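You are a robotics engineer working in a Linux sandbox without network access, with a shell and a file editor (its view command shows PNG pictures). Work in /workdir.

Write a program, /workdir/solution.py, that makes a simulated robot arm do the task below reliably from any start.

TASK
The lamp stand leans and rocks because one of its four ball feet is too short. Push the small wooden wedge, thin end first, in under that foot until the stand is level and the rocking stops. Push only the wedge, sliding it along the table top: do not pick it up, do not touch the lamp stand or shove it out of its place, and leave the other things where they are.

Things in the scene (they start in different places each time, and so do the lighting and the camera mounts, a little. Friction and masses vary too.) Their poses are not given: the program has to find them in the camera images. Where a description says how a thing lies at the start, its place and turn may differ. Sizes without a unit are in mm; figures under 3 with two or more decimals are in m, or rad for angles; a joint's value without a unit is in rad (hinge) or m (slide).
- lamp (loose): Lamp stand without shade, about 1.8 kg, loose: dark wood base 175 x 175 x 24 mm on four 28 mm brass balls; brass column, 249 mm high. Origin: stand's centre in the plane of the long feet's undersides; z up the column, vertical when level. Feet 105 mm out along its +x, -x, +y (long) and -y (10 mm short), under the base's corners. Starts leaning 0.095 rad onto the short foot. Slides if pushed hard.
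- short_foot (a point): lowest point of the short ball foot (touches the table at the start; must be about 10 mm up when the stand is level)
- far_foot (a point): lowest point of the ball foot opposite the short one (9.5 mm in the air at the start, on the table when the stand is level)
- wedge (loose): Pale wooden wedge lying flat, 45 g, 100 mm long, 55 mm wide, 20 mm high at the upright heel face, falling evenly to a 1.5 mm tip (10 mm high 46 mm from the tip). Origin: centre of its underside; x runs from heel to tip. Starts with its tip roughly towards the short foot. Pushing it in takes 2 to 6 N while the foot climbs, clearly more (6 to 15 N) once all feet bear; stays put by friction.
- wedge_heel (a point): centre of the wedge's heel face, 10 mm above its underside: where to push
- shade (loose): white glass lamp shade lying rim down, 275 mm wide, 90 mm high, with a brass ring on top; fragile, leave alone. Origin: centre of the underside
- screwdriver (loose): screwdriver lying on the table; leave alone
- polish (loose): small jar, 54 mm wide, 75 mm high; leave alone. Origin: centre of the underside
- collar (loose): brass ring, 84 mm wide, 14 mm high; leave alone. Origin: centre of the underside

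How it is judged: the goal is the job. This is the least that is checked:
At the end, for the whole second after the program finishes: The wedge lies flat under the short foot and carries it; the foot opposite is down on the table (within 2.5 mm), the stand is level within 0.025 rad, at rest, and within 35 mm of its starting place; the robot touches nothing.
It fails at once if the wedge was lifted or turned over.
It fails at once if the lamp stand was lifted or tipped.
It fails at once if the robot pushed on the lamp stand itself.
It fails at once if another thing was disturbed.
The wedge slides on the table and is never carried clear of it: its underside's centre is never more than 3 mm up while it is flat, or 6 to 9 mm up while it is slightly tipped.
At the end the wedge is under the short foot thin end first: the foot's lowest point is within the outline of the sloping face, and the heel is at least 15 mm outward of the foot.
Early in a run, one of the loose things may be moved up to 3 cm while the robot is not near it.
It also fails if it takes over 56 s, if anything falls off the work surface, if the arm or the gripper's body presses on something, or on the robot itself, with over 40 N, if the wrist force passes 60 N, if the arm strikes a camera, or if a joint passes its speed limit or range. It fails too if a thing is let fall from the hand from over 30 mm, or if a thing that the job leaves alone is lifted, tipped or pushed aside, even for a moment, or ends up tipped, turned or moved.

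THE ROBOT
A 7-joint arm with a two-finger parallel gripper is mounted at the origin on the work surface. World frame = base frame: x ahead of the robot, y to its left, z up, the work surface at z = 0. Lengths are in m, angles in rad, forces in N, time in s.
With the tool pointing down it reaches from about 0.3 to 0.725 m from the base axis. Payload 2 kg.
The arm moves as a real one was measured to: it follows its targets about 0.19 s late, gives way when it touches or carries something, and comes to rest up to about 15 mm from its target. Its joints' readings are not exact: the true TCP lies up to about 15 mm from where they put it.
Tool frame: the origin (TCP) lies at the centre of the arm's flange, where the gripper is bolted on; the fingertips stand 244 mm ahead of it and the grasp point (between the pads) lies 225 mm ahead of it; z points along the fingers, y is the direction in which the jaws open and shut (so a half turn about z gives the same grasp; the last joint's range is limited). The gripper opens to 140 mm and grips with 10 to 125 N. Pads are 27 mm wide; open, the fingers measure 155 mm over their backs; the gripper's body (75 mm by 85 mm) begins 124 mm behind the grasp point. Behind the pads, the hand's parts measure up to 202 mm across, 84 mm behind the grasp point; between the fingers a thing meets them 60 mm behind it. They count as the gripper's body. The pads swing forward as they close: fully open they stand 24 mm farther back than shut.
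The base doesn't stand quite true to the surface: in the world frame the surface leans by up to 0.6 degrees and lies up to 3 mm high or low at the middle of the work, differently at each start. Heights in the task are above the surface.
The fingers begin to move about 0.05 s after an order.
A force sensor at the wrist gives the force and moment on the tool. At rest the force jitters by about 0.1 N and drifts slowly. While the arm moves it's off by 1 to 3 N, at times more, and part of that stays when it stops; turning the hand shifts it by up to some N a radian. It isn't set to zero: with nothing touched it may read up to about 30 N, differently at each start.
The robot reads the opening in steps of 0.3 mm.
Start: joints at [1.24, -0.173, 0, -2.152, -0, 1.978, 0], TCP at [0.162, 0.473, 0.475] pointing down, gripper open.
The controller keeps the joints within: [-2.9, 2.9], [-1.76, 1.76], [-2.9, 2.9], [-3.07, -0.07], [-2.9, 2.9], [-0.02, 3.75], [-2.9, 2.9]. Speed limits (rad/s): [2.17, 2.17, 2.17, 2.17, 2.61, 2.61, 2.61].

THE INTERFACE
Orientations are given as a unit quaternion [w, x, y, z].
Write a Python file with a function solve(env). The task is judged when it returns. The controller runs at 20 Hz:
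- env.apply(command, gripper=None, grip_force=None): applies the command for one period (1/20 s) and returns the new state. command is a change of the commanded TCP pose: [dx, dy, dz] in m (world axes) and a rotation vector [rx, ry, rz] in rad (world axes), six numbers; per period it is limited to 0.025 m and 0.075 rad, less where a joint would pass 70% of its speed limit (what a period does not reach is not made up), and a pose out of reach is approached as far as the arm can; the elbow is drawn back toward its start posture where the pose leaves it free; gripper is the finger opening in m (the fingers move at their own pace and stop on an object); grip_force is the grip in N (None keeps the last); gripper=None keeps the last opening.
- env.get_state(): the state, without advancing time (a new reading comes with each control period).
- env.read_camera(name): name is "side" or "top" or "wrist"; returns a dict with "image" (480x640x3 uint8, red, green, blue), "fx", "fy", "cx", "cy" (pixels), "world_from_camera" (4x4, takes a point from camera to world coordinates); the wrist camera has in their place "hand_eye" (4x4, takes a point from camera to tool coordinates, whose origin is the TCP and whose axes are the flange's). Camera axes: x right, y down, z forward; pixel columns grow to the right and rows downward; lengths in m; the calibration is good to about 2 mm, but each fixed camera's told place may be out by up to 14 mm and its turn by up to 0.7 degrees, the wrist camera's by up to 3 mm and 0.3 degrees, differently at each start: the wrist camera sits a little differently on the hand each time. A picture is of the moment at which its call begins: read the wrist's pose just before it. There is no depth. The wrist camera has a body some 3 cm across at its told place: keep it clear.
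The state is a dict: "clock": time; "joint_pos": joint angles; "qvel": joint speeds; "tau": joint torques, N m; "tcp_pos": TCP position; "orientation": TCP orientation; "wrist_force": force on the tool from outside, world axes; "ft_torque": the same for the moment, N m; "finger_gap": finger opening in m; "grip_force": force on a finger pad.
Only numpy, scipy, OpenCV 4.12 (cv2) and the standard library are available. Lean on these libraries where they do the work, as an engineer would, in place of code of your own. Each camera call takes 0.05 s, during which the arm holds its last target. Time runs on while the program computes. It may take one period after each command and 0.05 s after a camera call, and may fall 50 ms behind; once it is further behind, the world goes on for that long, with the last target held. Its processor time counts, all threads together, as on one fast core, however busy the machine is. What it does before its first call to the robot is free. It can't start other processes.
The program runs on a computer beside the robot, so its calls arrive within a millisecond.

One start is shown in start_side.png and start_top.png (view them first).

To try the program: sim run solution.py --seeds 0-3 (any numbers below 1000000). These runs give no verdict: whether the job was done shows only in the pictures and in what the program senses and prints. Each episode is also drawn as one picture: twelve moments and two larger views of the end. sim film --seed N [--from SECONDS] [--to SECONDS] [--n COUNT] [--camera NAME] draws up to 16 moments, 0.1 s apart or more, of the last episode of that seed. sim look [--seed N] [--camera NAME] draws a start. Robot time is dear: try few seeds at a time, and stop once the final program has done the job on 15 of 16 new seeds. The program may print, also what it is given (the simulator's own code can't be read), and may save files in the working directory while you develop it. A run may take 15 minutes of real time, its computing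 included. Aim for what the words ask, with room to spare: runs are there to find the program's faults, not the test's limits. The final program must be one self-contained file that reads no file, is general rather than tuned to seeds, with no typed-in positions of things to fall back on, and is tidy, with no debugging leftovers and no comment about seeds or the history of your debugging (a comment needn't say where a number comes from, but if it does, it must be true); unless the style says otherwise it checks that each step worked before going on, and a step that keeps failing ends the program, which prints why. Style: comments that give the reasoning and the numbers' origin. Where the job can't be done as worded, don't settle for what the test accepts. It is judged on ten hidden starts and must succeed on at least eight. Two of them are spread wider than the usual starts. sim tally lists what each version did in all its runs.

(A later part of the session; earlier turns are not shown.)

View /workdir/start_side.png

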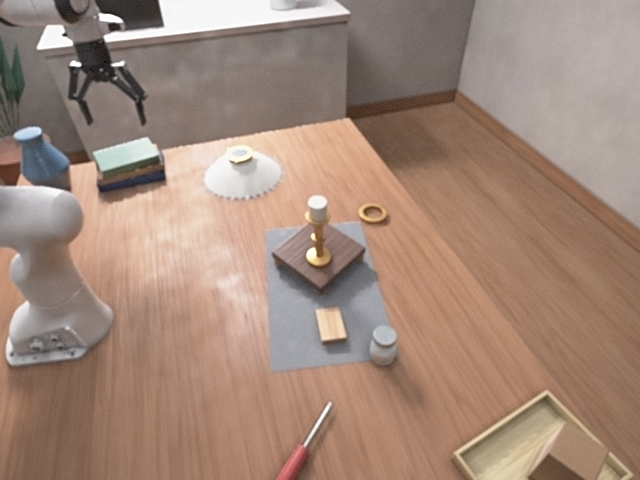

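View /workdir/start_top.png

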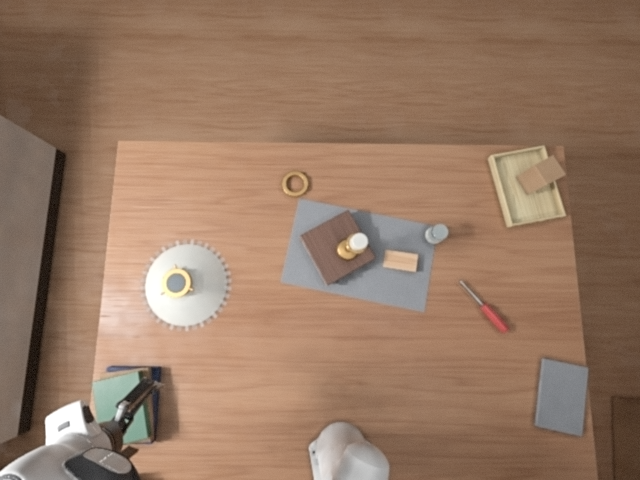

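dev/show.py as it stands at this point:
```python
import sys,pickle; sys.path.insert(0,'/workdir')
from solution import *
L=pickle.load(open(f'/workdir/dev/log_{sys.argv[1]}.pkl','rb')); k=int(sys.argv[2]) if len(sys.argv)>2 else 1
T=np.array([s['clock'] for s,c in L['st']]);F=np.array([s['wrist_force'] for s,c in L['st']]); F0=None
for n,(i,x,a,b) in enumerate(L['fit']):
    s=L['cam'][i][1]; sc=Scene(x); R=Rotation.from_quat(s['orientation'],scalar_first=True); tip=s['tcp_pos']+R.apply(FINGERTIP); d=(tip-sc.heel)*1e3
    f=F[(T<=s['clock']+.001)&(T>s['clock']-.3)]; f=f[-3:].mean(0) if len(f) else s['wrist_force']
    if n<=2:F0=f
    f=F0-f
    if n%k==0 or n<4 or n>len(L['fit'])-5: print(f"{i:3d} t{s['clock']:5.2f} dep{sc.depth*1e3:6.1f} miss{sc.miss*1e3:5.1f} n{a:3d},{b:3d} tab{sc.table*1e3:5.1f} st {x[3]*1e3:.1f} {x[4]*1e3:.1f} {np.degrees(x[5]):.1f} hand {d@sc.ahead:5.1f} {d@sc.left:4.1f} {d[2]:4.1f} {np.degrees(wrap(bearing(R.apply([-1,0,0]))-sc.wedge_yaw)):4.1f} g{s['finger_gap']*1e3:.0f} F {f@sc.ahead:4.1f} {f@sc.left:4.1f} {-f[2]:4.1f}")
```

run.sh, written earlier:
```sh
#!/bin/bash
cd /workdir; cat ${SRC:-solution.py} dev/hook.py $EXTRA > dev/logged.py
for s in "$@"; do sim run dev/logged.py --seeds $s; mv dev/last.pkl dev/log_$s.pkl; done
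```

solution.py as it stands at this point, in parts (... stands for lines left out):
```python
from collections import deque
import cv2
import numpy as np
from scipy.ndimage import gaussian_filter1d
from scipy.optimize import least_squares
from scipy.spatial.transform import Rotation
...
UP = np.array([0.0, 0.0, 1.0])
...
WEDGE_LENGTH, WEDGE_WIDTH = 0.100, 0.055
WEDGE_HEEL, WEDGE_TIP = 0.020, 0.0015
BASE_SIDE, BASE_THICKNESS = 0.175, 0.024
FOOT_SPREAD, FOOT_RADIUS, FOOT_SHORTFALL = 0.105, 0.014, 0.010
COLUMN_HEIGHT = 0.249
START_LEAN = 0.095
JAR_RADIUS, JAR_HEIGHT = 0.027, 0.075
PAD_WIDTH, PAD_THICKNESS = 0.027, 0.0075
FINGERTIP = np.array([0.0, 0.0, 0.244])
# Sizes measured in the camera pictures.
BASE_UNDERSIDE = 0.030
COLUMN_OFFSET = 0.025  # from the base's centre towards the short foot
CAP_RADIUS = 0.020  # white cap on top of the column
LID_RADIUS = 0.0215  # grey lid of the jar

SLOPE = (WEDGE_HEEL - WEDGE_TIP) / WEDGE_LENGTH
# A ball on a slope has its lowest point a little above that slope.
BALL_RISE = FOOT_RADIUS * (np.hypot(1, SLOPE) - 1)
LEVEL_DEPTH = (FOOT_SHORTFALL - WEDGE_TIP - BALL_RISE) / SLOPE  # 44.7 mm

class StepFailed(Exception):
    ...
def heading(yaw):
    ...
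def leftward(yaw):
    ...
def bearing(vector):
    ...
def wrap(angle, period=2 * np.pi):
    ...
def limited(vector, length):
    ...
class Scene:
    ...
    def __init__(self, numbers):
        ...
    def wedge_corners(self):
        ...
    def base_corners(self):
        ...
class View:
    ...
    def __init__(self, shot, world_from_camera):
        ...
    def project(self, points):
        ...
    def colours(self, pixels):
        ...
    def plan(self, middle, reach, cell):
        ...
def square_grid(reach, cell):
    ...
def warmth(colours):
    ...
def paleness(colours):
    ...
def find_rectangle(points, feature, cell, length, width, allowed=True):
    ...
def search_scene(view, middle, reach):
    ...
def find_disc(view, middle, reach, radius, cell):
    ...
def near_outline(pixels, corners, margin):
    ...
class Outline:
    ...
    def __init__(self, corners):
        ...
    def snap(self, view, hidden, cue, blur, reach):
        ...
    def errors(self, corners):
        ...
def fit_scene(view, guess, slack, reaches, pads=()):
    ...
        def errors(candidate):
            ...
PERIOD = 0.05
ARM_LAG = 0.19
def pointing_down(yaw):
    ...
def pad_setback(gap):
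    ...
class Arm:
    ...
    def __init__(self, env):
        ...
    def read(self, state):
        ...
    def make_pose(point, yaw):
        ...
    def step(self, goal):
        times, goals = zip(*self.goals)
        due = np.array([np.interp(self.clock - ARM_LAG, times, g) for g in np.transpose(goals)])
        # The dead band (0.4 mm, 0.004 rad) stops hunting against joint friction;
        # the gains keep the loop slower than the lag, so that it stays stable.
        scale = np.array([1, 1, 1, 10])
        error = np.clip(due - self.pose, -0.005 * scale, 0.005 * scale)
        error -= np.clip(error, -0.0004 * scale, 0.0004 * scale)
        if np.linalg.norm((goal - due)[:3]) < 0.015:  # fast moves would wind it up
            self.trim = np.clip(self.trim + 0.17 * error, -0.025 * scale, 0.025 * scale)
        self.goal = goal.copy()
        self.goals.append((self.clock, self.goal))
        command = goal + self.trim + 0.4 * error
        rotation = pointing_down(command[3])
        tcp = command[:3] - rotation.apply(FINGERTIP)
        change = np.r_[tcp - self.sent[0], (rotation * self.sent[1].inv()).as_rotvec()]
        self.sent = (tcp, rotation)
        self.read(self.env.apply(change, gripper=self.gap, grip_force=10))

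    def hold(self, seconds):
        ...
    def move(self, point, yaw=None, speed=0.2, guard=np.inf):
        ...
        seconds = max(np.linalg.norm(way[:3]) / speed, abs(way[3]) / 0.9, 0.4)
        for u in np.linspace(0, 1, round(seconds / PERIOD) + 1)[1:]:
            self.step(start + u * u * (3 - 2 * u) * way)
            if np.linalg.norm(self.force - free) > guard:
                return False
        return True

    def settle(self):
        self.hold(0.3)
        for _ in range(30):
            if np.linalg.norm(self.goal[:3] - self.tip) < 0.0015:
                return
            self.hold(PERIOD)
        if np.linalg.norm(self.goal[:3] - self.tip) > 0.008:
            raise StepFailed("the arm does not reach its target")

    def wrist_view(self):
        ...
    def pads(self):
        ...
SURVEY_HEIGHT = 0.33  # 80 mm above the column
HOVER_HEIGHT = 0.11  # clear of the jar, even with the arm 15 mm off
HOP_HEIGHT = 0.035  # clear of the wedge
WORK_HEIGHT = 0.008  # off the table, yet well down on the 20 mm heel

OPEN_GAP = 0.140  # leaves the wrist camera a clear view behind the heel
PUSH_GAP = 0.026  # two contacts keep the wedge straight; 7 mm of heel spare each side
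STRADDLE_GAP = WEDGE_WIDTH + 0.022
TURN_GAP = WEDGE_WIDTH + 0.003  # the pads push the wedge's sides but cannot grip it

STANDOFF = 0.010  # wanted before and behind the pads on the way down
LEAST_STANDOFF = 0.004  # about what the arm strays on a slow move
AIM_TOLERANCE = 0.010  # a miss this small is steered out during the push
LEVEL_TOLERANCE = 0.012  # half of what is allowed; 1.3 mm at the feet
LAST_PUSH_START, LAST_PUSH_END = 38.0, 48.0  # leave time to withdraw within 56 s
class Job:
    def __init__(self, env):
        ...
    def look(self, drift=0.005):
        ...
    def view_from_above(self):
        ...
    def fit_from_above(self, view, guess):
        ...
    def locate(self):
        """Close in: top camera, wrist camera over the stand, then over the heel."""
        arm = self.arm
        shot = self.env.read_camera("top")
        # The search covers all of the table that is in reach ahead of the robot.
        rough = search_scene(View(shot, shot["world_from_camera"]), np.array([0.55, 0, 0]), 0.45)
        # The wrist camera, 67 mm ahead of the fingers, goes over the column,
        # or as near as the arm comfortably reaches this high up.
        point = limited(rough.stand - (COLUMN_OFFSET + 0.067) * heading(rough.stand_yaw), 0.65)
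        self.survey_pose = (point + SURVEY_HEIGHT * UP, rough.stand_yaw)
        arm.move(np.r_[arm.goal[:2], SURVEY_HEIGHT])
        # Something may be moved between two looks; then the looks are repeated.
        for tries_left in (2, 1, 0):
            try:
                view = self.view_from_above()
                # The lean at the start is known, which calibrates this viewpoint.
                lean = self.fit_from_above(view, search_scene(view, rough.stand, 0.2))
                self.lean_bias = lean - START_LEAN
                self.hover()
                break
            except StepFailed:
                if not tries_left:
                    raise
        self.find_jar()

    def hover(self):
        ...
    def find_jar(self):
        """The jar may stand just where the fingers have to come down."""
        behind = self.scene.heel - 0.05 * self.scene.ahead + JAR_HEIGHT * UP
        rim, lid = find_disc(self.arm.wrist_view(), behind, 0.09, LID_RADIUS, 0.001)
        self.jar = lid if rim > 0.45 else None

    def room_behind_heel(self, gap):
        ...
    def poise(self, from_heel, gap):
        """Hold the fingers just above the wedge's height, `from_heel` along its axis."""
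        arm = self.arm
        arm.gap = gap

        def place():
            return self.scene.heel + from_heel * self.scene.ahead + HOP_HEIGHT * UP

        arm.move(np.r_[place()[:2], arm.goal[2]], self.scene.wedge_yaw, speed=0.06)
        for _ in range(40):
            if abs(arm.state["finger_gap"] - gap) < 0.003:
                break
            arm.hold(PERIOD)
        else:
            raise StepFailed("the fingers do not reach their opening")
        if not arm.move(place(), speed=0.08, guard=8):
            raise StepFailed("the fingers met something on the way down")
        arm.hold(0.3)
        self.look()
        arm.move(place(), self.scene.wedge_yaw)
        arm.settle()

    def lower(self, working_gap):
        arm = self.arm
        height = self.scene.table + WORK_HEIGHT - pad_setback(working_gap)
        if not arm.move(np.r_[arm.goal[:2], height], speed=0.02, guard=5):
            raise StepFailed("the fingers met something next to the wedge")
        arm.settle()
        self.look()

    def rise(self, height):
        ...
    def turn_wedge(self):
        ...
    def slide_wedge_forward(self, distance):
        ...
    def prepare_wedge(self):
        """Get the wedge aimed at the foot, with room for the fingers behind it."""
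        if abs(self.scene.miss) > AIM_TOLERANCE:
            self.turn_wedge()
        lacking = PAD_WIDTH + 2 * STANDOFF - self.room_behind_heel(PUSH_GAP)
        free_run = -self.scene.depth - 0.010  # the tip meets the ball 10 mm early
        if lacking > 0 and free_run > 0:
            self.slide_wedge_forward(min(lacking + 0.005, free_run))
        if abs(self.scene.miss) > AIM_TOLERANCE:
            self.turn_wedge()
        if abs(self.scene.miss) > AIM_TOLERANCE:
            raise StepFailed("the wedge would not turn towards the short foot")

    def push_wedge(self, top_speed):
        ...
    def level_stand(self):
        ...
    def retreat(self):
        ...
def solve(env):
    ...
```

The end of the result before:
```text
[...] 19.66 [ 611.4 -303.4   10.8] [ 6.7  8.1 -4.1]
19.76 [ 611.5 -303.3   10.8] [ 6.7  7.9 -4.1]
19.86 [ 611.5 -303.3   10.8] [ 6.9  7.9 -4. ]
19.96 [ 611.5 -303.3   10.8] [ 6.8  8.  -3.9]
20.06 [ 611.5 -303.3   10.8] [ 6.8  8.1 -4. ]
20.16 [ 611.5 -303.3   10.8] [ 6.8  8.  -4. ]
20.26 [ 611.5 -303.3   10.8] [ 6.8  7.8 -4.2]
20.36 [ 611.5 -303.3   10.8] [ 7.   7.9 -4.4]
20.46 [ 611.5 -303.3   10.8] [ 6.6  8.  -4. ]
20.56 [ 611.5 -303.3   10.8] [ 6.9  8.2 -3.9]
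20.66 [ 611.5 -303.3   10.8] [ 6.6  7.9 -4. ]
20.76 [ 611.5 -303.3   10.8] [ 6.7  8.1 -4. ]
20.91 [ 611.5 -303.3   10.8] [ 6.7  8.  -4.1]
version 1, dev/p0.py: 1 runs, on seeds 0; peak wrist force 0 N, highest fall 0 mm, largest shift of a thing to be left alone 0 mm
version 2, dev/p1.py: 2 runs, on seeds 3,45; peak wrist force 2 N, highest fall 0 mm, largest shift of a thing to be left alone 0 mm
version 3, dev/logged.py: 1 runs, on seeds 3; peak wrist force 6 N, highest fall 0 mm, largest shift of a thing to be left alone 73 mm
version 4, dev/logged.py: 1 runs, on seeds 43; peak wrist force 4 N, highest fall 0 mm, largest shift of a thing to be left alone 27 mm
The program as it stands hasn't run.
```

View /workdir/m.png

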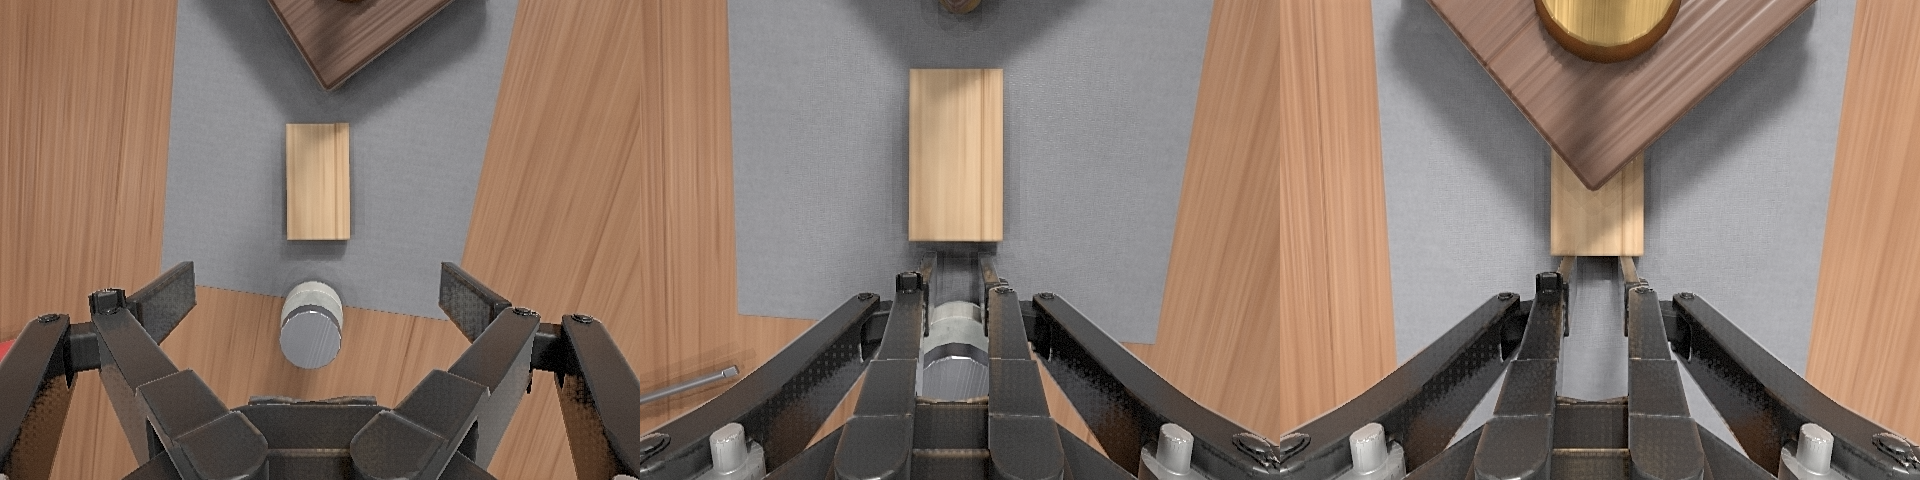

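```bash
cd /workdir; cat > dev/t8.py <<'E'
import sys,pickle; sys.path.insert(0,'/workdir')
from solution import *
np.set_printoptions(precision=1,suppress=True,linewidth=200)
DH=[(0,.333,0),(0,0,-1),(0,.316,1),(.0825,0,1),(-.0825,.384,-1),(0,0,1),(.088,.107,1)]
def fk(q):
    R=np.eye(3);p=np.zeros(3);Z=[];P=[]
    for (a,d,al),t in zip(DH,q):
        p=p+a*R[:,0]; R=R@Rotation.from_euler('XZ',[al*np.pi/2,t]).as_matrix(); p=p+d*R[:,2]; Z.append(R[:,2]);P.append(p)
    Z=np.array(Z);return p,R,np.c_[np.cross(Z,p-np.array(P)),Z].T
def series(n):
    L=pickle.load(open(f'dev/log_{n}.pkl','rb')); s0=L['cam'][0][1]
    p=s0['tcp_pos'].copy();R=Rotation.from_quat(s0['orientation'],scalar_first=True);T=[];Q=[];C=[]
    for s,c in L['st']:
        p=p+c[:3];R=Rotation.from_rotvec(c[3:])*R; q=s['joint_pos'].copy()
        for k in range(3):
            pp,RR,J=fk(q); q+=np.linalg.pinv(J)@np.r_[p-pp,(R*Rotation.from_matrix(RR).inv()).as_rotvec()]
        T.append(s['clock']);Q.append(s['joint_pos']);C.append(q)
    print('fk err',(fk(s['joint_pos'])[0]-s['tcp_pos'])*1e3)
    return np.array(T),np.array(Q),np.array(C)
if __name__=='__main__':
    T,Q,C=series(sys.argv[1]); m=(T>8)&(T<25); im=np.full((1400,1800,3),255,np.uint8)
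    for j in range(7):
        e=np.interp(T-.14,T,C[:,j])-Q[:,j]; v=np.gradient(Q[:,j],T); y0=100+200*j
        for g in(-10,0,10): cv2.line(im,(0,y0+g*5),(1800,y0+g*5),(200,200,200))
        for y,col in((e*5000,(0,0,255)),(np.clip(v*1000,-90,90),(255,0,0))):
            cv2.polylines(im,[np.c_[(T[m]-8)*105,y0-y[m]].astype(np.int32)],False,col,1,cv2.LINE_AA)
    cv2.imwrite('m.png',im)
E
python3 dev/t8.py 43
```

View /workdir/m.png

```text
fk err [ 0.  0. -0.]
```

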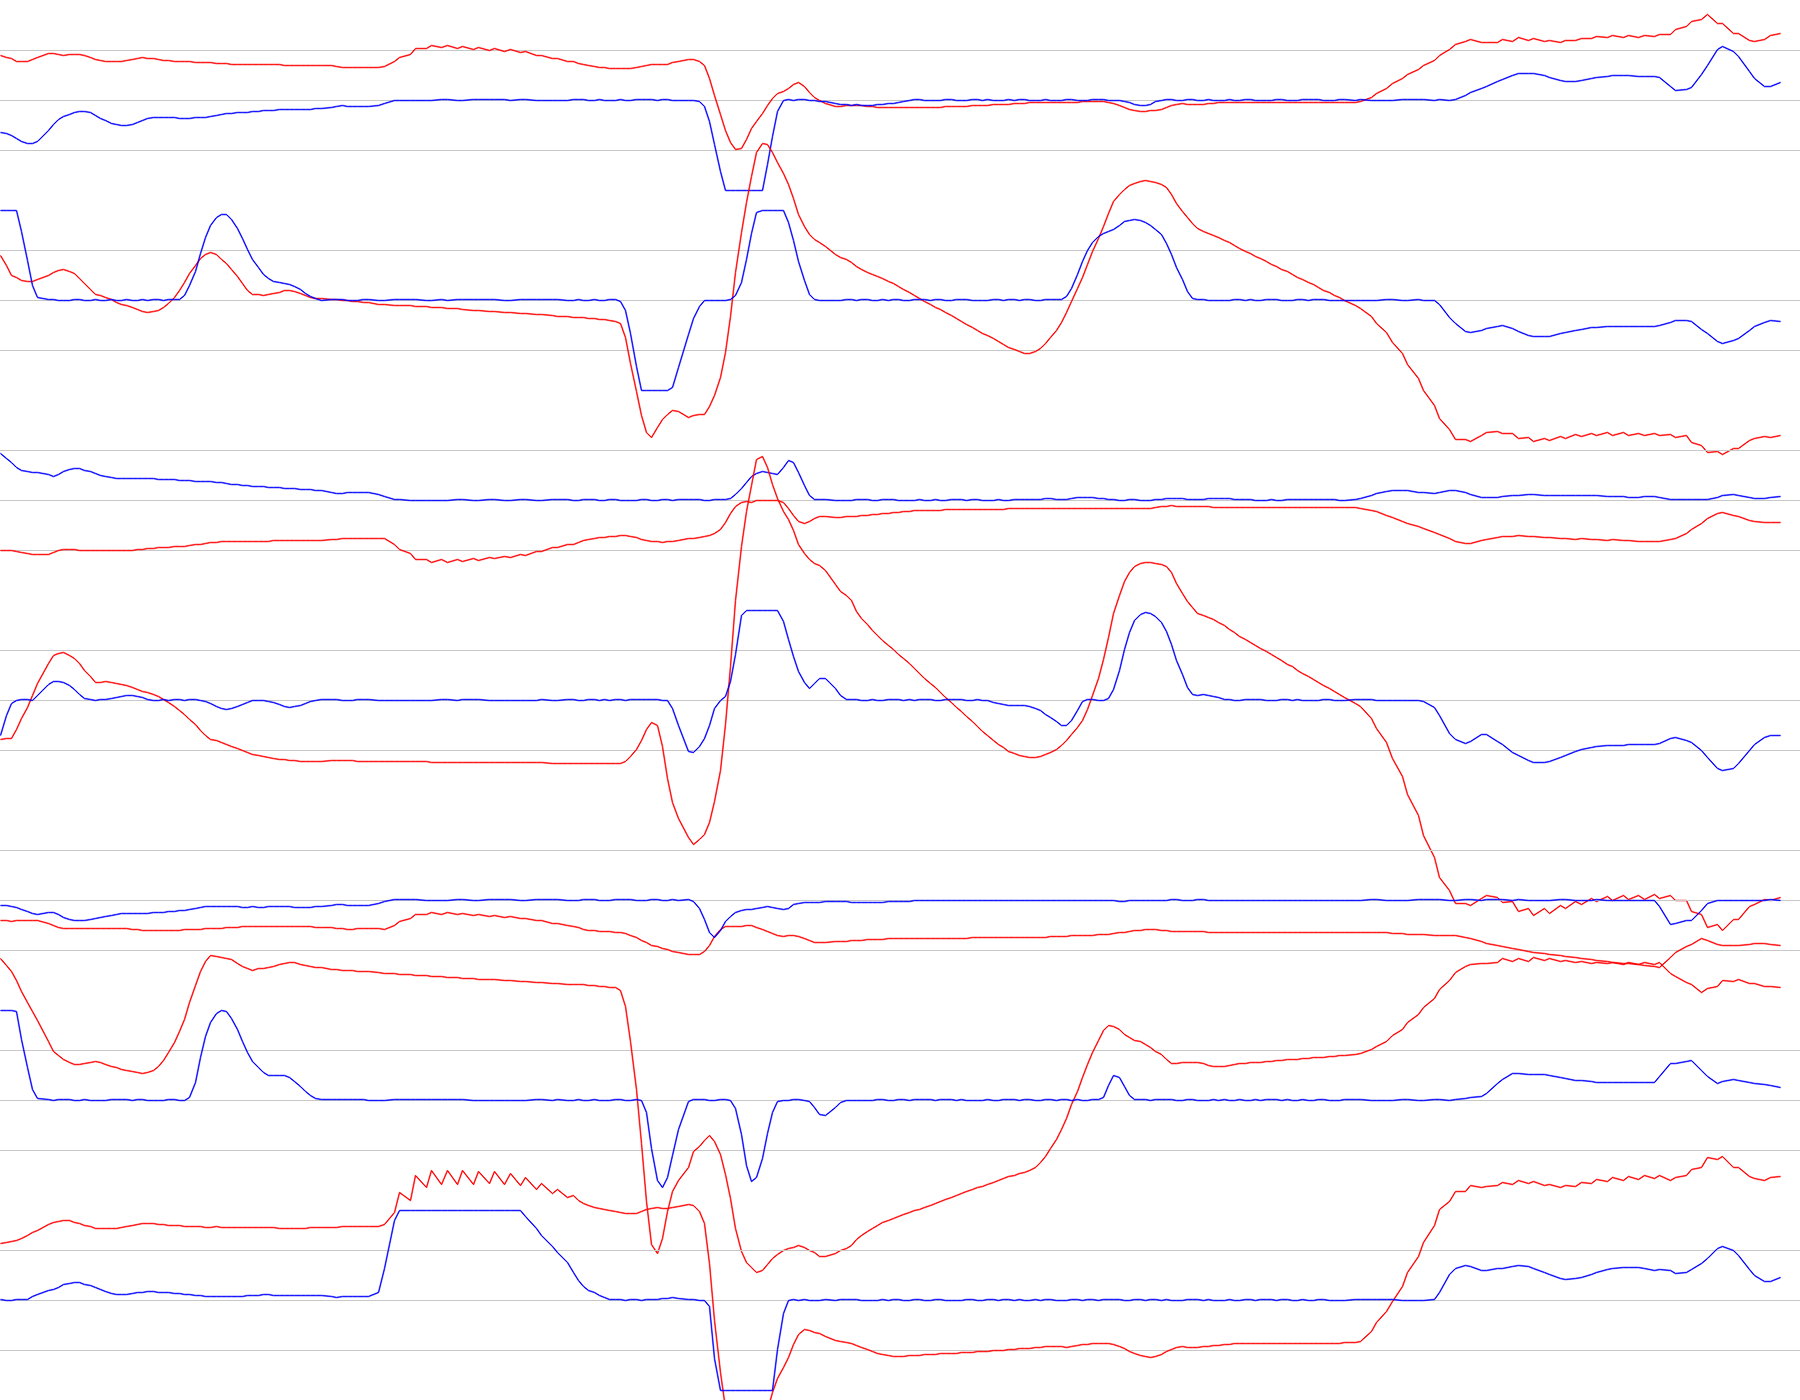

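```bash
cd /workdir; cat > dev/t9.py <<'E'
import sys,pickle; sys.path.insert(0,'/workdir')
from solution import *
def wv(s,c):
    T=np.eye(4);T[:3,:3]=Rotation.from_quat(s['orientation'],scalar_first=True).as_matrix();T[:3,3]=s['tcp_pos']
    return View(c,T@c['hand_eye'])
cases=[]
for n,i in(('43',3),('43',1),('3s',2)):
    L=pickle.load(open(f'dev/log_{n}.pkl','rb')); sc=Scene(L['fit'][1][1]); cases.append((wv(*L['cam'][i][1:]),sc.heel-.06*sc.ahead+.075*UP))
L=pickle.load(open(f'dev/log_3s.pkl','rb')); cases.append((wv(*L['cam'][1][1:]),np.array([.598,-.284,.072])))
for f,p in(('0.444',[.598,-.284,.072]),('0.636',[.599,-.381,.075])):
    _,sh,_=pickle.load(open(f'dev/p1_{f}.pkl','rb')); cases.append((wv(sh[2][0],sh[2][1]['wrist']),np.array(p)))
out=[]
for v,m in cases:
    print([(r,round(float(find_disc(v,m,.08,r,.001)[0]),2)) for r in(.021,.022,.023,.024,.025,.026)])
    P,C=v.plan(m,.1,.001); out.append(np.vstack([C[...,::-1],np.dstack([np.clip(warmth(C)*250+80,0,255)]*3)]).astype(np.uint8))
cv2.imwrite('m.png',cv2.resize(np.hstack(out),None,fx=1.6,fy=1.6))
E
python3 dev/t9.py
```

View /workdir/m.png

```text
[(0.021, 0.41), (0.022, 0.5), (0.023, 0.68), (0.024, 0.74), (0.025, 0.66), (0.026, 0.65)]
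[(0.021, 0.4), (0.022, 0.53), (0.023, 0.6), (0.024, 0.62), (0.025, 0.59), (0.026, 0.55)]
[(0.021, 0.27), (0.022, 0.25), (0.023, 0.31), (0.024, 0.32), (0.025, 0.33), (0.026, 0.33)]
[(0.021, 0.27), (0.022, 0.27), (0.023, 0.27), (0.024, 0.27), (0.025, 0.26), (0.026, 0.25)]
[(0.021, 0.52), (0.022, 0.52), (0.023, 0.46), (0.024, 0.49), (0.025, 0.45), (0.026, 0.36)]
[(0.021, 0.52), (0.022, 0.59), (0.023, 0.62), (0.024, 0.57), (0.025, 0.46), (0.026, 0.43)]
```

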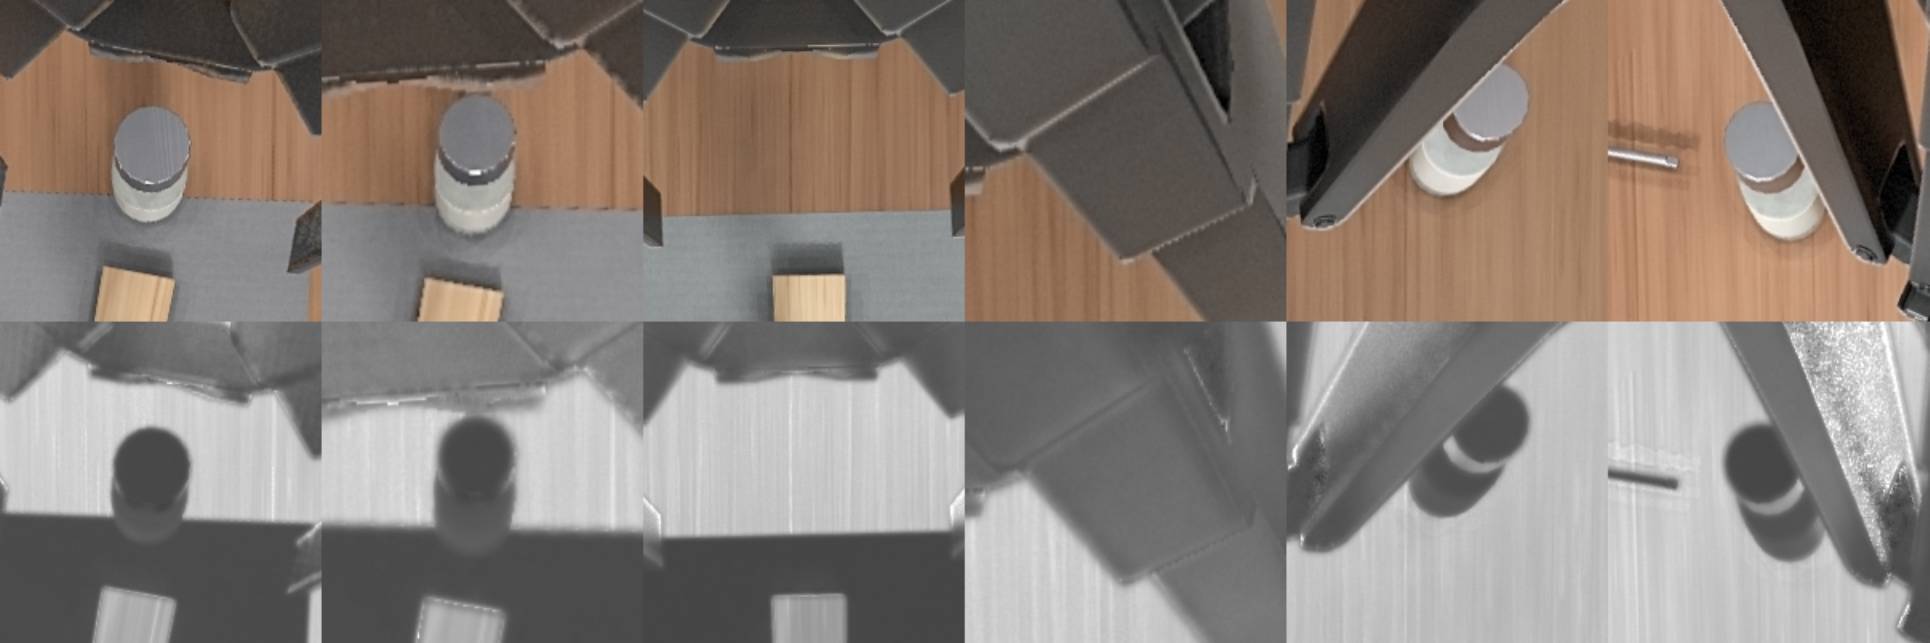

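```bash
cd /workdir; python3 - <<'E'
s=open('solution.py').read()
def rep(a,b):
    global s
    assert s.count(a)==1,a
    s=s.replace(a,b)
rep("LID_RADIUS = 0.0215","LID_RADIUS = 0.024")
rep("BASE_UNDERSIDE = 0.030","BASE_UNDERSIDE = 0.034")
rep("lid if rim > 0.45 else None","lid if rim > 0.48 else None  # the lid scores about 0.7, clutter 0.35")
rep("0.17 * error","0.24 * error")
rep("WEDGE_WIDTH + 0.022","WEDGE_WIDTH + 0.026")
rep('''    def settle(self):
        self.hold(0.3)
        for _ in range(30):
            if np.linalg.norm(self.goal[:3] - self.tip) < 0.0015:''','''    def plumb(self, height, speed, guard=np.inf):
        """Go straight up or down; False if stopped by over `guard` newtons.

        A joint that reverses sticks for a moment and the hand strays sideways;
        slowing down then gives the trim time to free it.
        """
        free = self.force
        while abs(rest := height - self.goal[2]) > 1e-6:
            stray = np.linalg.norm(self.goal[:2] - self.tip[:2])
            pace = np.clip(min(speed * (1.3 - stray / 0.003), 4 * abs(rest)), 0.007, speed)
            self.step(self.goal + [0, 0, np.clip(rest, -pace * PERIOD, pace * PERIOD), 0])
            if np.linalg.norm(self.force - free) > guard:
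                return False
        return True

    def settle(self):
        self.hold(0.25)
        for _ in range(20):
            if np.linalg.norm(self.goal[:3] - self.tip) < 0.002:''')
rep("arm.move(np.r_[arm.goal[:2], height], speed=0.02, guard=5)","arm.plumb(height, speed=0.03, guard=5)")
rep('''        arm = self.arm
        arm.move(np.r_[arm.goal[:2], max(self.scene.table + height, arm.goal[2])], speed=0.08)
        arm.hold(0.3)
''','''        arm, table = self.arm, self.scene.table
        if arm.goal[2] < table + HOP_HEIGHT:
            arm.plumb(table + HOP_HEIGHT, speed=0.04)
        if arm.goal[2] < table + height - 0.001:
            arm.move(np.r_[arm.goal[:2], table + height], speed=0.1)
        arm.hold(0.2)
''')
rep("self.scene.wedge_yaw, speed=0.06)","self.scene.wedge_yaw, speed=0.045)")
rep("lacking + 0.005","lacking + 0.008")
open('solution.py','w').write(s)
E
cat > dev/trace.py <<'E'
import sys,pickle; sys.path.insert(0,'/workdir')
from solution import *
out=[]
for n in sys.argv[1:]:
    L=pickle.load(open(f'/workdir/dev/log_{n}.pkl','rb')); sc=Scene(L['fit'][2][1]); im=np.full((600,1900,3),255,np.uint8)
    T=np.array([s['clock'] for s,c in L['st']]);P=np.array([s['tcp_pos']+Rotation.from_quat(s['orientation'],scalar_first=True).apply(FINGERTIP) for s,c in L['st']])-sc.heel
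    F=np.array([s['wrist_force'] for s,c in L['st']]);F=F-np.median(F[(T>8)&(T<10)],0)
    for g in range(0,600,50): cv2.line(im,(0,g),(1900,g),(220,220,220) if g!=350 else (0,0,0))
    for t in range(6,38,2): cv2.putText(im,str(t),((t-6)*60,15),0,.5,(0,0,0))
    for y,col in((P@sc.ahead*5000,(0,0,255)),(P@sc.left*5000,(0,160,0)),(P[:,2]*5000,(255,0,0)),(F[:,2]*10-200,(200,100,0)),(-F@sc.ahead*10-200,(200,0,200))):
        cv2.polylines(im,[np.c_[(T-6)*60,350-y].astype(np.int32)],False,col,1,cv2.LINE_AA)
    out.append(im)
cv2.imwrite('/workdir/m.png',np.vstack(out))
E
dev/run.sh 43 45; python3 dev/show.py 43 2; python3 dev/show.py 45 3; python3 dev/trace.py 43 45
```

View /workdir/m.png

```text
seed 43: ran (51.73 s, 0.38 s of it while the program computed)
  peaks (forces smoothed over 0.04 s; joint_speed as a share of its limit): {'wrist_N': 15.02, 'joint_speed': 0.3}
  printed:
    disc 0.02 0.8 [ -3.6 -17.2   0. ]
    disc 0.024 0.74 [ -4. -19.   0.]
    room 0.081 40.9
    room 0.026 43.4
    room 0.081 59.7
    room 0.026 59.7
    disc 0.02 0.87 [-3.2  0.8  0. ]
    The stand is level: lean 0.001 rad, foot 44 mm up the wedge and 1 mm off its middle
seed 43 drawn, picture: /workdir/pics/film_6_43.png
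1 run
seed 45: ran (36.03 s, 0.53 s of it while the program computed)
  peaks (forces smoothed over 0.04 s; joint_speed as a share of its limit): {'wrist_N': 3.61, 'joint_speed': 0.33}
  printed:
    disc 0.02 0.8 [  2.8 -16.    0. ]
    disc 0.024 0.32 [-32.  77.   0.]
    disc 0.02 0.86 [-2.   1.2  0. ]
    The stand is level: lean 0.001 rad, foot 44 mm up the wedge and 1 mm off its middle
seed 45 drawn, picture: /workdir/pics/film_7_45.png
1 run
  1 t 4.60 dep -46.0 miss-12.9 n 36, 92 tab -2.6 st 599.9 -38.1 89.3 hand 177.5 -5.6 331.6 -14.2 g140 F  0.0  0.0 -0.0
  2 t 6.67 dep -43.0 miss-12.2 n 70, 33 tab  4.3 st 595.6 -32.9 89.4 hand  -6.4  1.3 105.5 -0.3 g140 F  0.0  0.0 -0.0
  4 t 8.47 dep -42.9 miss-12.2 n 88, 40 tab  5.1 st 595.4 -31.2 89.5 hand  17.9  5.6 32.6  0.3 g81 F  0.0  0.0 -0.0
  5 t11.72 dep -43.3 miss-12.2 n100, 29 tab  5.5 st 594.9 -29.9 89.5 hand  15.5 -0.2  3.5  0.0 g81 F  0.6  0.6  0.4
  6 t12.18 dep -43.2 miss-12.3 n 79, 29 tab  5.6 st 594.9 -29.8 89.6 hand  15.2 -0.0  3.6 -0.2 g61 F  0.6  0.4  0.3
  8 t12.47 dep -43.4 miss-12.2 n 76, 28 tab  5.4 st 595.0 -29.8 89.6 hand  15.2 -0.3  3.8 -0.6 g58 F  0.4  0.5  0.6
 10 t12.78 dep -43.4 miss-12.2 n 78, 27 tab  5.1 st 594.9 -29.8 89.6 hand  15.1 -0.2  4.0 -3.0 g58 F  0.6  0.1  0.2
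 12 t13.07 dep -43.7 miss-11.0 n 77, 26 tab  5.2 st 594.7 -29.7 89.6 hand  15.3 -0.6  4.0 -4.7 g58 F  0.2  0.6  0.4
 14 t13.38 dep -43.9 miss -8.3 n 78, 25 tab  5.2 st 594.5 -29.8 89.7 hand  15.3 -0.8  4.0 -5.6 g58 F  0.2  0.4  0.6
 16 t13.68 dep -44.1 miss -4.2 n 78, 25 tab  5.3 st 594.4 -29.7 89.7 hand  15.3 -0.8  3.9 -5.5 g58 F  0.4  0.2  0.9
 18 t16.32 dep -43.5 miss -2.2 n 88, 35 tab  5.4 st 595.1 -30.9 89.6 hand  15.5 -0.7 34.9 -5.7 g81 F  0.6  0.7  0.5
 20 t20.77 dep -43.7 miss -2.5 n 63, 46 tab  5.3 st 594.9 -30.9 89.7 hand  29.4  0.5 17.5 -0.1 g26 F -0.8 -1.2  7.1
 22 t21.07 dep -43.7 miss -2.4 n 63, 47 tab  5.2 st 594.9 -30.9 89.7 hand  29.4  0.4 17.5 -0.1 g26 F -0.7 -2.1  9.5
 24 t21.38 dep -43.5 miss -2.7 n 63, 47 tab  5.2 st 594.9 -30.7 89.7 hand  29.7  0.3 17.3 -1.1 g26 F  0.6 -2.8 10.9
 26 t21.68 dep -42.4 miss -4.2 n 63, 48 tab  5.2 st 595.1 -30.4 89.7 hand  30.4 -0.4 17.1 -3.7 g26 F  1.3 -3.1 13.8
 28 t21.98 dep -40.8 miss -3.4 n 63, 52 tab  5.1 st 595.1 -30.1 89.7 hand  30.6 -0.5 17.0 -4.5 g26 F  2.9 -1.9 14.2
 30 t22.27 dep -36.3 miss -2.0 n 63, 58 tab  5.1 st 595.3 -30.0 89.7 hand  30.6 -0.3 16.9 -4.3 g26 F  4.3 -0.5 13.1
 32 t24.73 dep -27.0 miss-10.9 n 59, 72 tab  5.6 st 595.5 -30.7 89.7 hand  30.0 -5.4 35.0 -2.4 g26 F  0.5 -0.0  0.7
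 34 t28.57 dep -26.7 miss-10.9 n100, 47 tab  5.4 st 595.0 -30.6 89.8 hand  14.9 -1.0  4.1  0.0 g81 F  0.3  0.3  0.4
 36 t29.18 dep -26.7 miss-10.7 n 78, 47 tab  5.0 st 595.0 -30.6 89.7 hand  14.9 -1.0  4.6  0.1 g58 F  0.3  0.5  0.4
 38 t29.48 dep -26.7 miss-11.0 n 78, 47 tab  5.0 st 595.1 -30.6 89.7 hand  15.5 -1.3  4.6 -1.7 g58 F  0.7  0.5  0.6
 40 t29.77 dep -26.6 miss-10.1 n 79, 46 tab  5.0 st 595.1 -30.5 89.7 hand  15.5 -1.3  4.6 -3.9 g58 F  0.5  0.0  0.5
 42 t30.07 dep -26.9 miss -8.9 n 78, 44 tab  5.1 st 595.1 -30.3 89.7 hand  14.7 -0.8  4.5 -5.5 g58 F  0.5  0.2  0.7
 44 t30.38 dep -27.4 miss -5.2 n 79, 44 tab  5.0 st 595.1 -30.1 89.7 hand  14.7 -0.8  4.6 -5.5 g58 F  0.6  0.2  0.3
 46 t30.68 dep -27.4 miss -2.4 n 79, 46 tab  5.0 st 595.1 -30.1 89.8 hand  14.7 -0.8  4.6 -5.5 g58 F  0.7  0.3  0.5
 48 t34.73 dep -27.2 miss -2.4 n 91,  0 tab  4.9 st 595.8 -31.0 89.8 hand -23.7 -5.0 34.0  0.6 g26 F  0.7  0.6  0.4
 50 t37.88 dep -26.8 miss -3.0 n101,  0 tab  4.1 st 595.8 -31.0 89.8 hand -24.4 -0.0  7.7 -0.1 g26 F  0.8  0.1  0.3
 52 t38.17 dep -26.8 miss -2.9 n101,  0 tab  4.5 st 595.8 -31.0 89.8 hand -22.9 -1.1  7.3 -0.3 g26 F  0.3  0.7  0.5
 54 t38.48 dep -26.7 miss -2.8 n100,  0 tab  4.1 st 595.8 -31.0 89.8 hand -20.2 -2.5  7.6 -0.6 g26 F  0.3  0.6  0.3
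 56 t38.77 dep -26.8 miss -2.8 n 93,  0 tab  4.6 st 595.8 -31.0 89.8 hand -18.7 -3.0  6.9 -0.8 g26 F  0.5  0.4  0.5
 58 t39.08 dep -26.6 miss -2.8 n 93,  0 tab  4.4 st 595.8 -31.0 89.8 hand -16.0 -2.5  4.4 -0.9 g26 F  0.4  0.6  0.4
 60 t39.38 dep -24.2 miss -0.6 n 93,  0 tab  4.7 st 595.8 -31.0 89.8 hand -15.0 -2.8  4.0  0.0 g26 F  0.2 -0.0  0.7
 62 t39.67 dep -17.9 miss  0.2 n 85, 22 tab  5.0 st 594.5 -29.3 89.8 hand -15.0 -2.7  6.9  0.2 g26 F  0.8  0.1  0.2
 64 t39.98 dep -10.8 miss -1.1 n 81, 30 tab  4.5 st 594.6 -29.7 89.8 hand -15.0 -2.4  7.8 -0.0 g26 F  0.5  0.1  0.8
 66 t40.27 dep  -9.2 miss -0.9 n 80, 32 tab  4.9 st 594.7 -29.7 89.8 hand -14.8 -2.3  7.5 -0.1 g26 F  2.9  0.4  0.7
 68 t40.58 dep  -1.2 miss -0.0 n 76, 41 tab  5.0 st 594.7 -29.3 89.8 hand -14.4 -2.3  7.3 -0.0 g26 F  2.4  0.8  0.1
 70 t40.88 dep   9.4 miss  0.2 n 71, 43 tab  4.9 st 594.8 -29.9 89.8 hand -14.9 -2.6  7.3  0.2 g26 F  1.7  0.9  0.2
 72 t41.17 dep  12.1 miss -0.8 n 69, 45 tab  4.8 st 595.0 -29.8 89.8 hand -15.0 -2.4  7.4  0.0 g26 F  2.0  0.8  0.4
 74 t41.48 dep  19.2 miss -0.8 n 64, 52 tab  4.7 st 595.3 -29.6 89.7 hand -14.9 -2.6  7.4  0.2 g26 F  2.0  0.4  0.0
 76 t41.77 dep  25.8 miss -0.6 n 58, 59 tab  4.8 st 595.6 -29.8 89.7 hand -14.9 -2.6  7.3  0.3 g26 F  1.8  0.1  0.2
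 78 t42.08 dep  30.9 miss -0.6 n 54, 65 tab  4.9 st 595.9 -29.8 89.7 hand -15.0 -2.6  7.2  0.3 g26 F  1.7  0.3  0.6
 80 t42.38 dep  34.7 miss -0.5 n 52, 69 tab  5.1 st 595.9 -29.6 89.7 hand -15.0 -2.5  7.0  0.2 g26 F  1.8  0.5  0.5
 82 t42.67 dep  37.3 miss -0.4 n 50, 73 tab  5.3 st 595.9 -29.5 89.7 hand -15.1 -2.6  6.7  0.3 g26 F  1.6  0.4  0.1
 84 t42.98 dep  39.3 miss -0.1 n 49, 73 tab  5.5 st 595.9 -29.5 89.7 hand -15.1 -2.8  6.5  0.3 g26 F  1.6  0.6  0.4
 86 t43.27 dep  41.0 miss  0.1 n 47, 76 tab  5.6 st 596.0 -29.4 89.7 hand -15.2 -2.8  6.4  0.4 g26 F  1.6  0.7  0.4
 88 t43.58 dep  41.3 miss  0.2 n 47, 77 tab  5.5 st 596.0 -29.3 89.7 hand -15.2 -2.7  6.5  0.3 g26 F  2.1  0.6  0.3
 90 t43.88 dep  41.7 miss  0.3 n 47, 78 tab  5.5 st 596.0 -29.3 89.7 hand -15.1 -2.8  6.5  0.4 g26 F  2.4  0.4  0.3
 92 t44.17 dep  42.3 miss  0.3 n 46, 78 tab  5.5 st 596.0 -29.3 89.8 hand -15.2 -2.7  6.5  0.2 g26 F  2.8  0.2  0.3
 94 t44.48 dep  42.9 miss  0.5 n 45, 78 tab  5.6 st 596.0 -29.2 89.8 hand -15.2 -2.8  6.5  0.3 g26 F  3.4  0.2 -0.1
 96 t44.77 dep  43.5 miss  0.6 n 45, 80 tab  5.5 st 595.9 -29.1 89.8 hand -15.1 -2.7  6.5  0.3 g26 F  4.1  0.3 -0.2
 98 t45.08 dep  43.9 miss  0.8 n 45, 79 tab  5.5 st 596.0 -28.6 89.8 hand -15.2 -2.8  6.5  0.4 g26 F  4.4  0.3 -0.2
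 99 t45.23 dep  43.7 miss  0.8 n 45, 79 tab  5.6 st 596.1 -27.2 89.8 hand -15.1 -2.7  6.5  0.2 g26 F  4.2  0.1 -0.2
100 t46.08 dep  44.5 miss  1.1 n 57, 60 tab  5.2 st 595.7 -26.7 89.8 hand -31.1  0.5  8.9 -0.5 g26 F  0.9 -0.3  0.4
101 t50.38 dep  42.5 miss  0.8 n 14, 91 tab -3.4 st 600.3 -34.8 89.4 hand  82.0 21.4 327.5 -3.7 g26 F  0.7  0.2 -0.4
  1 t 4.27 dep -38.9 miss-17.2 n 34, 94 tab -6.5 st 632.6 37.4 106.3 hand 160.4 -17.7 334.9 -8.0 g140 F  0.0  0.0 -0.0
  2 t 6.43 dep -34.7 miss-17.0 n 70, 37 tab  1.5 st 628.1 42.5 106.7 hand  -6.8  1.1 105.4 -0.8 g140 F  0.0  0.0 -0.0
  4 t 8.28 dep -34.8 miss-17.5 n 88, 50 tab  2.5 st 627.2 44.6 107.1 hand  19.1  7.5 32.6  0.1 g81 F  0.0  0.0 -0.0
  5 t11.68 dep -34.9 miss-17.6 n 99, 38 tab  2.8 st 627.0 45.5 107.0 hand  14.9 -1.1  4.2  0.1 g81 F -0.0 -0.1  0.7
  8 t12.43 dep -35.0 miss-17.4 n 78, 37 tab  2.1 st 626.9 45.6 106.9 hand  14.4 -0.8  4.8 -0.9 g58 F -0.4 -0.2  0.2
 11 t12.88 dep -35.2 miss-16.9 n 79, 38 tab  2.2 st 626.3 45.6 106.9 hand  14.4 -1.0  4.8 -6.3 g58 F -0.1 -0.3  1.0
 14 t13.33 dep -36.9 miss -7.2 n 78, 36 tab  2.5 st 625.3 45.7 106.9 hand  14.3 -1.0  4.5 -6.7 g58 F  0.0 -0.7  1.1
 17 t13.78 dep -36.9 miss -1.9 n 78, 36 tab  2.3 st 624.9 45.8 107.0 hand  14.4 -1.0  4.3 -6.7 g58 F -0.2 -0.6  1.1
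 20 t21.53 dep -35.5 miss -2.5 n101,  0 tab  1.1 st 626.6 44.5 106.9 hand -24.6 -2.0  7.0  0.2 g26 F -0.0 -0.5  0.6
 23 t21.98 dep -35.5 miss -2.5 n101,  0 tab  1.1 st 626.6 44.5 106.9 hand -24.6 -2.2  7.1  0.3 g26 F  0.1 -0.5  0.7
 26 t22.43 dep -35.3 miss -2.4 n104,  0 tab  1.0 st 626.6 44.5 106.9 hand -21.4 -2.5  4.5  0.3 g26 F -0.2 -0.7  0.8
 29 t22.88 dep -35.4 miss -2.5 n 90,  0 tab  1.8 st 626.6 44.5 106.9 hand -14.5 -1.8  5.9 -0.5 g26 F  0.1 -0.3  0.8
 32 t23.33 dep -30.4 miss -0.6 n 90,  0 tab  1.8 st 626.6 44.5 106.9 hand -11.3 -1.1  6.6  0.1 g26 F -0.0 -0.2  0.9
 35 t23.78 dep -22.6 miss  0.2 n 90, 22 tab  1.8 st 625.3 46.4 107.0 hand -11.2 -1.0  6.4 -0.0 g26 F -0.2 -0.2  0.7
 38 t24.23 dep -12.4 miss -0.6 n 82, 33 tab  1.9 st 626.1 45.7 106.9 hand -11.3 -1.1  6.3  0.0 g26 F  0.3 -0.6  0.8
 41 t24.68 dep  -8.3 miss -0.4 n 80, 38 tab  1.7 st 626.3 45.7 106.9 hand -11.3 -1.1  6.6  0.0 g26 F  2.4 -0.2  0.5
 44 t25.13 dep   7.4 miss  0.2 n 73, 47 tab  2.3 st 626.5 45.5 106.9 hand -10.7 -1.1  6.0  0.1 g26 F  0.9 -0.3  0.3
 47 t25.58 dep  13.8 miss -1.1 n 68, 49 tab  2.2 st 626.7 45.6 106.8 hand -11.4 -1.1  6.1  0.1 g26 F  1.1 -0.1  0.6
 50 t26.03 dep  24.3 miss -0.7 n 60, 61 tab  2.3 st 626.7 46.0 106.9 hand -11.4 -1.2  5.9  0.1 g26 F  1.3 -0.1  0.3
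 53 t26.48 dep  31.8 miss -0.5 n 53, 70 tab  2.3 st 626.7 46.3 106.8 hand -11.6 -1.1  6.0 -0.0 g26 F  1.5 -0.6  1.1
 56 t26.93 dep  36.4 miss -0.3 n 50, 76 tab  2.4 st 626.6 46.6 106.8 hand -11.6 -1.1  5.8 -0.0 g26 F  1.1 -0.1  0.8
 59 t27.38 dep  39.3 miss -0.1 n 48, 79 tab  2.4 st 626.6 46.7 106.9 hand -11.4 -1.1  5.8 -0.0 g26 F  1.1 -0.2  0.9
 62 t27.83 dep  40.7 miss -0.0 n 47, 79 tab  2.3 st 626.6 46.8 106.9 hand -11.4 -1.1  5.9 -0.0 g26 F  1.2 -0.2  0.7
 65 t28.28 dep  41.6 miss  0.0 n 46, 81 tab  2.4 st 626.6 46.8 106.9 hand -11.6 -1.0  5.9 -0.1 g26 F  2.0 -0.2  0.7
 68 t28.73 dep  42.2 miss  0.1 n 46, 81 tab  2.2 st 626.6 46.9 106.9 hand -11.4 -1.1  6.1 -0.1 g26 F  2.6 -0.3  0.6
 71 t29.18 dep  43.0 miss  0.2 n 44, 83 tab  2.3 st 626.6 47.1 106.9 hand -11.4 -1.1  6.0 -0.0 g26 F  3.3 -0.3  0.5
 72 t29.33 dep  43.1 miss  0.2 n 44, 84 tab  2.3 st 626.5 47.6 106.9 hand -11.4 -1.1  6.0  0.0 g26 F  3.5 -0.3  0.7
 73 t29.48 dep  43.3 miss  0.2 n 44, 83 tab  2.4 st 626.3 48.7 107.0 hand -11.5 -1.1  6.0 -0.0 g26 F  3.5 -0.2  0.7
 74 t30.33 dep  44.2 miss  0.5 n 57, 64 tab  2.4 st 625.9 49.0 107.0 hand -27.8  0.9  9.6 -0.6 g26 F  0.6 -0.9  0.3
 75 t34.63 dep  42.8 miss -0.5 n 17, 90 tab -7.3 st 632.6 40.5 106.6 hand  72.5 11.4 330.6  0.5 g26 F -0.1 -0.6 -0.3
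```

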